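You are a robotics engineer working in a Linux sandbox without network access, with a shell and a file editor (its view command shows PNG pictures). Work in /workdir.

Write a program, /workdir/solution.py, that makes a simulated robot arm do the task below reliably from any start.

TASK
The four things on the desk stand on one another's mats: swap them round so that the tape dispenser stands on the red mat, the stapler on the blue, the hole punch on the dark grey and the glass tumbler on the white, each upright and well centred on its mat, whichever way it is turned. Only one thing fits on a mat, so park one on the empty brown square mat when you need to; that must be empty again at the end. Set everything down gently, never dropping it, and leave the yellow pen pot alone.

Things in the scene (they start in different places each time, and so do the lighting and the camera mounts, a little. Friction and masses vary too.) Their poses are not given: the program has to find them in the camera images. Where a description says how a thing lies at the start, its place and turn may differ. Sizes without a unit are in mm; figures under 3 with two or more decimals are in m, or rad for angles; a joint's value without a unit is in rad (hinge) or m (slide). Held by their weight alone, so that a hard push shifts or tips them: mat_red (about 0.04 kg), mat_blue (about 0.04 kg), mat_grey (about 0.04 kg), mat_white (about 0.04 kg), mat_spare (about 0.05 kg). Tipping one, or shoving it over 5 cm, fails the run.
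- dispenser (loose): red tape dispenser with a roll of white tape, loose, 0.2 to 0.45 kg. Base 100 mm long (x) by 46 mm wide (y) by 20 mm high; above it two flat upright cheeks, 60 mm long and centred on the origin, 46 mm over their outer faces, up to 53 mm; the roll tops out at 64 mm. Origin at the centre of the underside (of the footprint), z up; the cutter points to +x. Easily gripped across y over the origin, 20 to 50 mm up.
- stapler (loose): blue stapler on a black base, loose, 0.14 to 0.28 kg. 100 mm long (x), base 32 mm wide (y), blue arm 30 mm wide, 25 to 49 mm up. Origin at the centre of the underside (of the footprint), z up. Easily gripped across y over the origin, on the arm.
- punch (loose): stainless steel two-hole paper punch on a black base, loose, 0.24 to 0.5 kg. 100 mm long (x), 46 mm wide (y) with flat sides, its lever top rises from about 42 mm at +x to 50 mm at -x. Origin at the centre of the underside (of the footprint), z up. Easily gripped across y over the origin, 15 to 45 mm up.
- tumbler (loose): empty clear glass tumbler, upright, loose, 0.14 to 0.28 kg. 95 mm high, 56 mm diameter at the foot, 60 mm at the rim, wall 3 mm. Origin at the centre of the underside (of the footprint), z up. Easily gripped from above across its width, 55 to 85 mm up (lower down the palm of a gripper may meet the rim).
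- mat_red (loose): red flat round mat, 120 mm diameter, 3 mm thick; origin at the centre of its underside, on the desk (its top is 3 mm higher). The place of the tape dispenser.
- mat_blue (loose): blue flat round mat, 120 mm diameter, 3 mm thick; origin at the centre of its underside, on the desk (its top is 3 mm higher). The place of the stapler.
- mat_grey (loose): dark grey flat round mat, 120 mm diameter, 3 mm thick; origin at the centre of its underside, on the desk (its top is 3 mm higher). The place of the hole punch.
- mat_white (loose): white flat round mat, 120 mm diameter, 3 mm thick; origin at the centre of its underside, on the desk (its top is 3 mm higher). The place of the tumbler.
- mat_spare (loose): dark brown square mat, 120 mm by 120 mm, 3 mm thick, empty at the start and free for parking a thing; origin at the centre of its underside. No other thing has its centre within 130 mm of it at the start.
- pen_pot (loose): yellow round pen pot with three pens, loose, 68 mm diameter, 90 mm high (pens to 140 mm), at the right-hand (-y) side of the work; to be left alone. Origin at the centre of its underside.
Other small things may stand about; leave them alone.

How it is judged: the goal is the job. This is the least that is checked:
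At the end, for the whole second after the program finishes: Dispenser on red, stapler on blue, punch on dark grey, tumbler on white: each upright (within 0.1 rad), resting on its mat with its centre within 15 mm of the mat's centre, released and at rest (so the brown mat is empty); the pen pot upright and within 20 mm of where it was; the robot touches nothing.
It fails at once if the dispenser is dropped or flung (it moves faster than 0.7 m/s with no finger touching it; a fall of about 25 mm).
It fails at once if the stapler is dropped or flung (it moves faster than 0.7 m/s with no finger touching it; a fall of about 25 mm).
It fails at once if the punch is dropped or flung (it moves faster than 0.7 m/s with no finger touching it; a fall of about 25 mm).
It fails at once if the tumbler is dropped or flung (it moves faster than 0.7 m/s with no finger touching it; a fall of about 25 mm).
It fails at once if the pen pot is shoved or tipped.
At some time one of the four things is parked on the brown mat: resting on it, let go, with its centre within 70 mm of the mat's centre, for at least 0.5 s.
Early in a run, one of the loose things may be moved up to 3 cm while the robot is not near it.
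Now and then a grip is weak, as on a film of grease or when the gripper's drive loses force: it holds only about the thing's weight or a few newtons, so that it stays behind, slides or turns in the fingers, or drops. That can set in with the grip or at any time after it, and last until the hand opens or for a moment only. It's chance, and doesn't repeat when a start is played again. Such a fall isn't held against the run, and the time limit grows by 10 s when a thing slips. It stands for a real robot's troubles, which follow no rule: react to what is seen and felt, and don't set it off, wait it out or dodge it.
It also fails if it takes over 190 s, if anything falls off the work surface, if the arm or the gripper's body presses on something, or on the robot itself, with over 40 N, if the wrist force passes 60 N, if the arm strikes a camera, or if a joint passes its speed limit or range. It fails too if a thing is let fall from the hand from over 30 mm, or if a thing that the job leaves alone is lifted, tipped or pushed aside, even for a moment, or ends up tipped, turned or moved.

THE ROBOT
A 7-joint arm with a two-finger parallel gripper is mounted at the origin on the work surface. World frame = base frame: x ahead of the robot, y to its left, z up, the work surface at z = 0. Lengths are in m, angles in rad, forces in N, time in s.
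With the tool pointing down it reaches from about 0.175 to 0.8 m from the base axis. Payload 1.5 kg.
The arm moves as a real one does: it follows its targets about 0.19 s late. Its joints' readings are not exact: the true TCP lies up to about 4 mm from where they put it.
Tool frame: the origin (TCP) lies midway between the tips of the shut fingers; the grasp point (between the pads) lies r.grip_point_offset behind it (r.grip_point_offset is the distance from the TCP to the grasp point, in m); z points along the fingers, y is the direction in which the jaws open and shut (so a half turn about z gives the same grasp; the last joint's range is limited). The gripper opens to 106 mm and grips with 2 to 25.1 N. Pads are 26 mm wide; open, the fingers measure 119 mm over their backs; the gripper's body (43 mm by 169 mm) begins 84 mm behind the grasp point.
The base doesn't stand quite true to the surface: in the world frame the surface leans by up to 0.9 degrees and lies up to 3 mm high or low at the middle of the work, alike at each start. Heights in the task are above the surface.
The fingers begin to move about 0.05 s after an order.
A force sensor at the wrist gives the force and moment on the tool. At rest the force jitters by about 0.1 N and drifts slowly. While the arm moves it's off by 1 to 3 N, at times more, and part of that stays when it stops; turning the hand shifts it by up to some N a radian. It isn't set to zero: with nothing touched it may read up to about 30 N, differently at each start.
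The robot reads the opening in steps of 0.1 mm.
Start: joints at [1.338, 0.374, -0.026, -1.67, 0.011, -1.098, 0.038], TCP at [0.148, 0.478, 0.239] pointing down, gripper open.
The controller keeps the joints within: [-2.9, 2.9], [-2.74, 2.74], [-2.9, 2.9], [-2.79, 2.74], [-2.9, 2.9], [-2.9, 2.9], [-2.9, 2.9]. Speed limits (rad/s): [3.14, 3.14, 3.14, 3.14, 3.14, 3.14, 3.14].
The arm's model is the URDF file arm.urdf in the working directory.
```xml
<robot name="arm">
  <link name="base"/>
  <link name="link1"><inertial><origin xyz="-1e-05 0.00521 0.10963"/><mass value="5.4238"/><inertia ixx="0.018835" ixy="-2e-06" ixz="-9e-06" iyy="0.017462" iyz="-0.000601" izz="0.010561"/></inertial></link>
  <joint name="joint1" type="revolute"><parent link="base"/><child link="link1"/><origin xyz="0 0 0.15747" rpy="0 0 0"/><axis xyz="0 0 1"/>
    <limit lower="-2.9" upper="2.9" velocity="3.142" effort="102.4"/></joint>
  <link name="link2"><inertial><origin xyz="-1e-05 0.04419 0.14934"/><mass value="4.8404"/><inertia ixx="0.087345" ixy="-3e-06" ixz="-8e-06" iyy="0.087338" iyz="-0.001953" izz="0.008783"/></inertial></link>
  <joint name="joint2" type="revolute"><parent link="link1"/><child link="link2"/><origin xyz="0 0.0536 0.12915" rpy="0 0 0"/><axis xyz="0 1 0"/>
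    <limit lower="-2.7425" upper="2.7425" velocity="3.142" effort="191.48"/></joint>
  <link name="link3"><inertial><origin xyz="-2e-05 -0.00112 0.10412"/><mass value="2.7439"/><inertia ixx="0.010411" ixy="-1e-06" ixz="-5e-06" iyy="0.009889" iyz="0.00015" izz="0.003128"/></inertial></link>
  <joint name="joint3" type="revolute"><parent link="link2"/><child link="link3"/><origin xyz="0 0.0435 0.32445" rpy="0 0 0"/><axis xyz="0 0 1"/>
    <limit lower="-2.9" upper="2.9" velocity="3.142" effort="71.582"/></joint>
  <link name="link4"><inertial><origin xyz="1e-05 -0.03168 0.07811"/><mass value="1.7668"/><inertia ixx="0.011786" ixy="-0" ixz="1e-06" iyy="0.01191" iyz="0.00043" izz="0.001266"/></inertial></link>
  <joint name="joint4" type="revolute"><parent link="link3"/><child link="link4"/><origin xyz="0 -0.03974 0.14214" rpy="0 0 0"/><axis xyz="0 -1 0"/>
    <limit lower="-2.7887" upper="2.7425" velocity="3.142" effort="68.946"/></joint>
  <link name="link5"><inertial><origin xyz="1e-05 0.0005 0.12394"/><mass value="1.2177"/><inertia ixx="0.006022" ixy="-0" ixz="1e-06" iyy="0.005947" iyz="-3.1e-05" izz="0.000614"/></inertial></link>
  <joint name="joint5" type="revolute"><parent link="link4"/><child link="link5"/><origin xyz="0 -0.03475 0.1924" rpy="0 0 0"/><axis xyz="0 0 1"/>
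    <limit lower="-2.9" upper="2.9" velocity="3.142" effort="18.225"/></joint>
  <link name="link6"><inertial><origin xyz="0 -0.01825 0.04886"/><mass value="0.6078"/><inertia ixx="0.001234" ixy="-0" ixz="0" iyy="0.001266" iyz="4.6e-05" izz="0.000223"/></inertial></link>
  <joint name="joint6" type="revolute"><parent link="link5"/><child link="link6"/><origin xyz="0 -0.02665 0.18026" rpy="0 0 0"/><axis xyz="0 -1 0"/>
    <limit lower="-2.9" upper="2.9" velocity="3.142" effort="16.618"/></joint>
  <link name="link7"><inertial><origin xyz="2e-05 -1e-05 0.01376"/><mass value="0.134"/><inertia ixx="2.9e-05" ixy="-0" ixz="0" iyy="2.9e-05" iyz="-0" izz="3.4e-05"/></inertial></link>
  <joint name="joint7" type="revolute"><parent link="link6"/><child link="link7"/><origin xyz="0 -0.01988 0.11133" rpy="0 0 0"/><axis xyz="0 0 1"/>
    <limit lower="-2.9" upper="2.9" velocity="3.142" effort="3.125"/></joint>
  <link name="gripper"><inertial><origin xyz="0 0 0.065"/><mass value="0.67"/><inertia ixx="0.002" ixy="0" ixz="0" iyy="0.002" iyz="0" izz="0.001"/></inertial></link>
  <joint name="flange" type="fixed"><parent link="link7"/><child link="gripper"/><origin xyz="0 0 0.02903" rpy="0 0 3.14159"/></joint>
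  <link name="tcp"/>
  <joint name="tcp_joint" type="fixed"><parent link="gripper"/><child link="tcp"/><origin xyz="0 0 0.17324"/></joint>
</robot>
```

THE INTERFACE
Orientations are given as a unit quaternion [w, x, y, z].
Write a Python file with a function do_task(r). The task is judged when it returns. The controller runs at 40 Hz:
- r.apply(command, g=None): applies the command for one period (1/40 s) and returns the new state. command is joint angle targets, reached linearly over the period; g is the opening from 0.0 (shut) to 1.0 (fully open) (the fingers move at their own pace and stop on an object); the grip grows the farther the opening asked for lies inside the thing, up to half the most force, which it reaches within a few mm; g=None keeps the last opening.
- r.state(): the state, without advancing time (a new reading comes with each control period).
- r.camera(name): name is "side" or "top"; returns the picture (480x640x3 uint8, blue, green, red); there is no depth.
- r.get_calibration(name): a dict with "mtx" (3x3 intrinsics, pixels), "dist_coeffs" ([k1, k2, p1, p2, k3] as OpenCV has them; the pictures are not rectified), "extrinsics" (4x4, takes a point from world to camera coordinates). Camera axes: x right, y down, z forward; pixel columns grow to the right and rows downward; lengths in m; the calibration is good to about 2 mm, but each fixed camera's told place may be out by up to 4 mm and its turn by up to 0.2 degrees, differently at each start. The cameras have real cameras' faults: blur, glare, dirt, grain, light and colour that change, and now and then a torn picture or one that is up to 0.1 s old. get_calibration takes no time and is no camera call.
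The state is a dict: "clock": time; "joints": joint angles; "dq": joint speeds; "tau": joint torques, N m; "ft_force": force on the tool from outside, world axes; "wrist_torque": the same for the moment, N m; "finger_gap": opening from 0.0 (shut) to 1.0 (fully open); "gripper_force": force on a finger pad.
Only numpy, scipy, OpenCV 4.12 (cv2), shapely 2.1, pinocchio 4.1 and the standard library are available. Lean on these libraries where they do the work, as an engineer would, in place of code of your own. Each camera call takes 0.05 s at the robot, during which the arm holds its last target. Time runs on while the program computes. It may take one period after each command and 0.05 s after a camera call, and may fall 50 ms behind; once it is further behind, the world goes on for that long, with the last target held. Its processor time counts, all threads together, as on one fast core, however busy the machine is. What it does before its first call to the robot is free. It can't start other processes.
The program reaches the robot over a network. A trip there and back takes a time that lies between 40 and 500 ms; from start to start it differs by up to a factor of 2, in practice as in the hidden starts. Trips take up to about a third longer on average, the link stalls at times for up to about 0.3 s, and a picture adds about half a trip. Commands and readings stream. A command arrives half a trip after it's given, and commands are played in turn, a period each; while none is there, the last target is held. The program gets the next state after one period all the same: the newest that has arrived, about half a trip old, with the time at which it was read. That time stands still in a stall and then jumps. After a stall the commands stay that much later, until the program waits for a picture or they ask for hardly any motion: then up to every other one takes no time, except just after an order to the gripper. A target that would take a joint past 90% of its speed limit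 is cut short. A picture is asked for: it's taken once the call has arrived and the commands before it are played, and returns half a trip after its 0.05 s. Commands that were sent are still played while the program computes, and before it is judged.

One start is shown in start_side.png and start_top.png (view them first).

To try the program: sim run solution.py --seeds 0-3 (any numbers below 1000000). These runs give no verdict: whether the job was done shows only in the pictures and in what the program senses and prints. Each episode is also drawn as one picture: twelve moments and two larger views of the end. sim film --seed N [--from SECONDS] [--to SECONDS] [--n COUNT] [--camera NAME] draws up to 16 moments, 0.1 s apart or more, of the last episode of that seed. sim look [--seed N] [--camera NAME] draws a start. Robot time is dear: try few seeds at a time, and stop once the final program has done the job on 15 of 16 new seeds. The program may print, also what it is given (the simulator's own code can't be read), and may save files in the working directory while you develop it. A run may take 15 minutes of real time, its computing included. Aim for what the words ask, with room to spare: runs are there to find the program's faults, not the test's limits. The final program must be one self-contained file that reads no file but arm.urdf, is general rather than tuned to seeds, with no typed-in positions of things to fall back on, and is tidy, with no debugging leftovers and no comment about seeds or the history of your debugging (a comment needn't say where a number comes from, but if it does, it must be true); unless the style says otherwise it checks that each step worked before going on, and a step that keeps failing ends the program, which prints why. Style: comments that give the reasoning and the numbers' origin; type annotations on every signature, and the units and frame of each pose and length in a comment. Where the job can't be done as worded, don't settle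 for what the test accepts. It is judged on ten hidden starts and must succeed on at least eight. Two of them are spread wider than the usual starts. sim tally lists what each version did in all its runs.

View /workdir/start_side.png

View /workdir/start_top.png

```bash
cd /workdir; ls -la; sim --help; sim run --help; sim look --help; sim film --help; nproc; python3 -V
```

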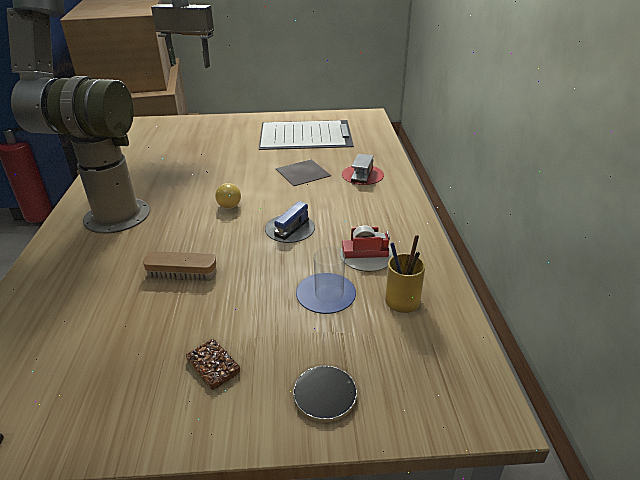

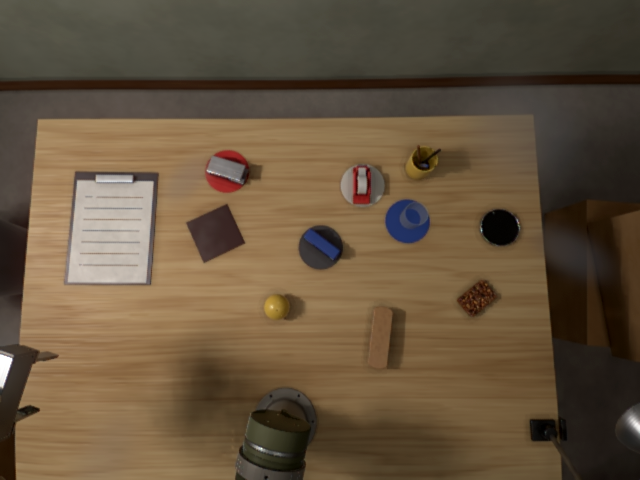

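```text
total 740
drwxr-xr-x  3 agent agent   4096 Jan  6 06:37 .
drwxr-xr-x 23 root  root    4096 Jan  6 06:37 ..
-rw-r--r--  1 agent agent   3473 Jan  1  1970 arm.urdf
drwxr-xr-x  2 agent agent   4096 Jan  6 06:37 pics
-rw-r--r--  1 agent agent 477962 Jan  1  1970 start_side.png
-rw-r--r--  1 agent agent 259252 Jan  1  1970 start_top.png
usage: sim [-h] {run,look,film,tally} ...

positional arguments:
  {run,look,film,tally}

options:
  -h, --help            show this help message and exit
usage: sim run [-h] [--seeds SEEDS] [--film] program

positional arguments:
  program

options:
  -h, --help     show this help message and exit
  --seeds SEEDS
  --film
usage: sim look [-h] [--seed SEED] [--camera CAMERA]

options:
  -h, --help       show this help message and exit
  --seed SEED
  --camera CAMERA
usage: sim film [-h] [--seed SEED] [--from START] [--to STOP] [--n N]
                [--camera CAMERA]

options:
  -h, --help       show this help message and exit
  --seed SEED
  --from START
  --to STOP
  --n N
  --camera CAMERA
4
Python 3.13.15
```

```bash
cd /workdir; for s in 0 1 2 3 4 5; do sim look --seed $s; done; ls pics; sim tally
```

```text
picture: /workdir/pics/look_1.png
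picture: /workdir/pics/look_2.png
picture: /workdir/pics/look_3.png
picture: /workdir/pics/look_4.png
picture: /workdir/pics/look_5.png
picture: /workdir/pics/look_6.png
look_1.png
look_2.png
look_3.png
look_4.png
look_5.png
look_6.png
no runs yet
```

View /workdir/pics/look_1.png

```bash
cd /workdir; python3 -c "
import cv2
print(cv2.imread('pics/look_1.png').shape)"; cat arm.urdf | head -5
```

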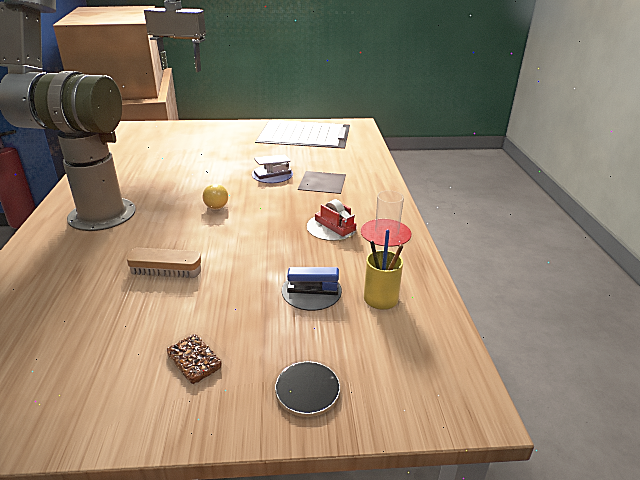

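```text
(480, 640, 3)
<robot name="arm">
  <link name="base"/>
  <link name="link1"><inertial><origin xyz="-1e-05 0.00521 0.10963"/><mass value="5.4238"/><inertia ixx="0.018835" ixy="-2e-06" ixz="-9e-06" iyy="0.017462" iyz="-0.000601" izz="0.010561"/></inertial></link>
  <joint name="joint1" type="revolute"><parent link="base"/><child link="link1"/><origin xyz="0 0 0.15747" rpy="0 0 0"/><axis xyz="0 0 1"/>
    <limit lower="-2.9" upper="2.9" velocity="3.142" effort="102.4"/></joint>
```

```bash
cd /workdir; mkdir -p dev data; cat > dev/cap.py <<'E'
import numpy as np, time, os, pickle
def do_task(r):
    d={'cal':{n:r.get_calibration(n) for n in('top','side')},'top':[],'side':[]}
    s=r.state(); print(s, r.grip_point_offset, [a for a in dir(r) if a[0]!='_'])
    for i in range(3):
        for n in('top','side'):
            d[n].append(r.camera(n)); 
    print(r.state()['clock'])
    print(d['cal'])
    pickle.dump(d,open('/workdir/data/cap_%d.pkl'%time.time_ns(),'wb'))
E
sim run dev/cap.py --seeds 0-1; ls data pics
```

```text
seed 0: ran (2.32 s)
  peaks (forces smoothed over 0.04 s; joint_speed as a share of its limit): {'wrist_N': 0.07, 'joint_speed': 0.0}
  printed:
    {'clock': 0.0, 'joints': array([ 1.33847926,  0.37381203, -0.02504302, -1.67676875,  0.01278184,
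           -1.09843502,  0.03784412]), 'dq': array([-4.72562613e-03, -1.32230942e-03, -4.68146131e-03, -1.16120845e-03,
            3.05889318e-05,  3.96780958e-03,  1.14529431e-04]), 'tau': array([-3.47463497e-01, -2.60036144e+01, -1.81963790e+00,  9.23373232e+00,
           -6.71653539e-01,  3.85491097e-02,  1.67767328e-02]), 'ft_force': array([  3.15272087,   5.99811991, -10.04293315]), 'wrist_torque': array([ 0.15098196, -0.19132748, -0.06863591]), 'gripper_force': 0.0, 'finger_gap': 1.0004623513870543} 0.0115 ['PlanningError', 'apply', 'camera', 'get_calibration', 'grip_point_offset', 'state']
    0.9833
    {'top': {'mtx': array([[474.3,   0. , 326.2],
           [  0. , 474.3, 212.1],
           [  0. ,   0. ,   1. ]]), 'dist_coeffs': array([ 0.16, -0.22,  0.  ,  0.  ,  0.  ]), 'extrinsics': array([[-0.005908  , -0.9999749 , -0.00391026, -0.1046183 ],
           [-0.99001905,  0.00639971, -0.14078822,  0.52370508],
           [ 0.14080971,  0.00303945, -0.99003201,  1.21242446],
           [ 0.        ,  0.        ,  0.        ,  1.        ]])}, 'side': {'mtx': array([[489.59,   0.  , 316.41],
           [  0.  , 489.59, 217.19],
           [  0.  ,   0.  ,   1.  ]]), 'dist_coeffs': array([0., 0., 0., 0., 0.]), 'extrinsics': array([[ 9.97649625e-01, -6.85122633e-02, -1.13862732e-03,
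            -5.32776630e-01],
           [-3.56956701e-02, -5.05459111e-01, -8.62111887e-01,
            -2.97075007e-03],
           [ 5.84897071e-02,  8.60126245e-01, -5.06716684e-01,
             1.21885875e+00],
           [ 0.00000000e+00,  0.00000000e+00,  0.00000000e+00,
             1.00000000e+00]])}}
seed 1: ran (2.26 s)
  peaks (forces smoothed over 0.04 s; joint_speed as a share of its limit): {'wrist_N': 0.07, 'joint_speed': 0.0}
  printed:
    {'clock': 0.0, 'joints': array([ 1.33850681,  0.37383727, -0.02508144, -1.67679617,  0.01278962,
           -1.09836215,  0.03778967]), 'dq': array([-4.37414181e-03, -4.29665095e-04, -9.56656897e-05,  9.18155552e-04,
            3.32305441e-04,  2.14333155e-03,  8.03151281e-04]), 'tau': array([-3.45041590e-01, -2.59855931e+01, -1.81097441e+00,  9.25518464e+00,
           -6.55600405e-01,  4.54705468e-02,  1.64945679e-02]), 'ft_force': array([ 0.87625344, -5.76196694, -2.59088747]), 'wrist_torque': array([-0.06262683,  0.01187347, -0.06304622]), 'gripper_force': 0.0, 'finger_gap': 1.0004623513870543} 0.0115 ['PlanningError', 'apply', 'camera', 'get_calibration', 'grip_point_offset', 'state']
    0.925
    {'top': {'mtx': array([[474.3,   0. , 326.2],
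           [  0. , 474.3, 212.1],
           [  0. ,   0. ,   1. ]]), 'dist_coeffs': array([ 0.16, -0.22,  0.  ,  0.  ,  0.  ]), 'extrinsics': array([[-0.02040063, -0.99976538, -0.00727999, -0.08605579],
           [-0.98884677,  0.02125125, -0.14741251,  0.52115578],
           [ 0.14753264,  0.00419148, -0.98904831,  1.23449863],
           [ 0.        ,  0.        ,  0.        ,  1.        ]])}, 'side': {'mtx': array([[489.59,   0.  , 316.41],
           [  0.  , 489.59, 217.19],
           [  0.  ,   0.  ,   1.  ]]), 'dist_coeffs': array([0., 0., 0., 0., 0.]), 'extrinsics': array([[ 0.99578485, -0.08528931, -0.03373807, -0.52764819],
           [-0.07300017, -0.51428556, -0.85450649,  0.02060014],
           [ 0.05552927,  0.8533675 , -0.51834391,  1.21539401],
           [ 0.        ,  0.        ,  0.        ,  1.        ]])}}
2 run
data:
cap_1799217491914636556.pkl
cap_1799217491994362495.pkl

pics:
look_1.png
look_2.png
look_3.png
look_4.png
look_5.png
look_6.png
```

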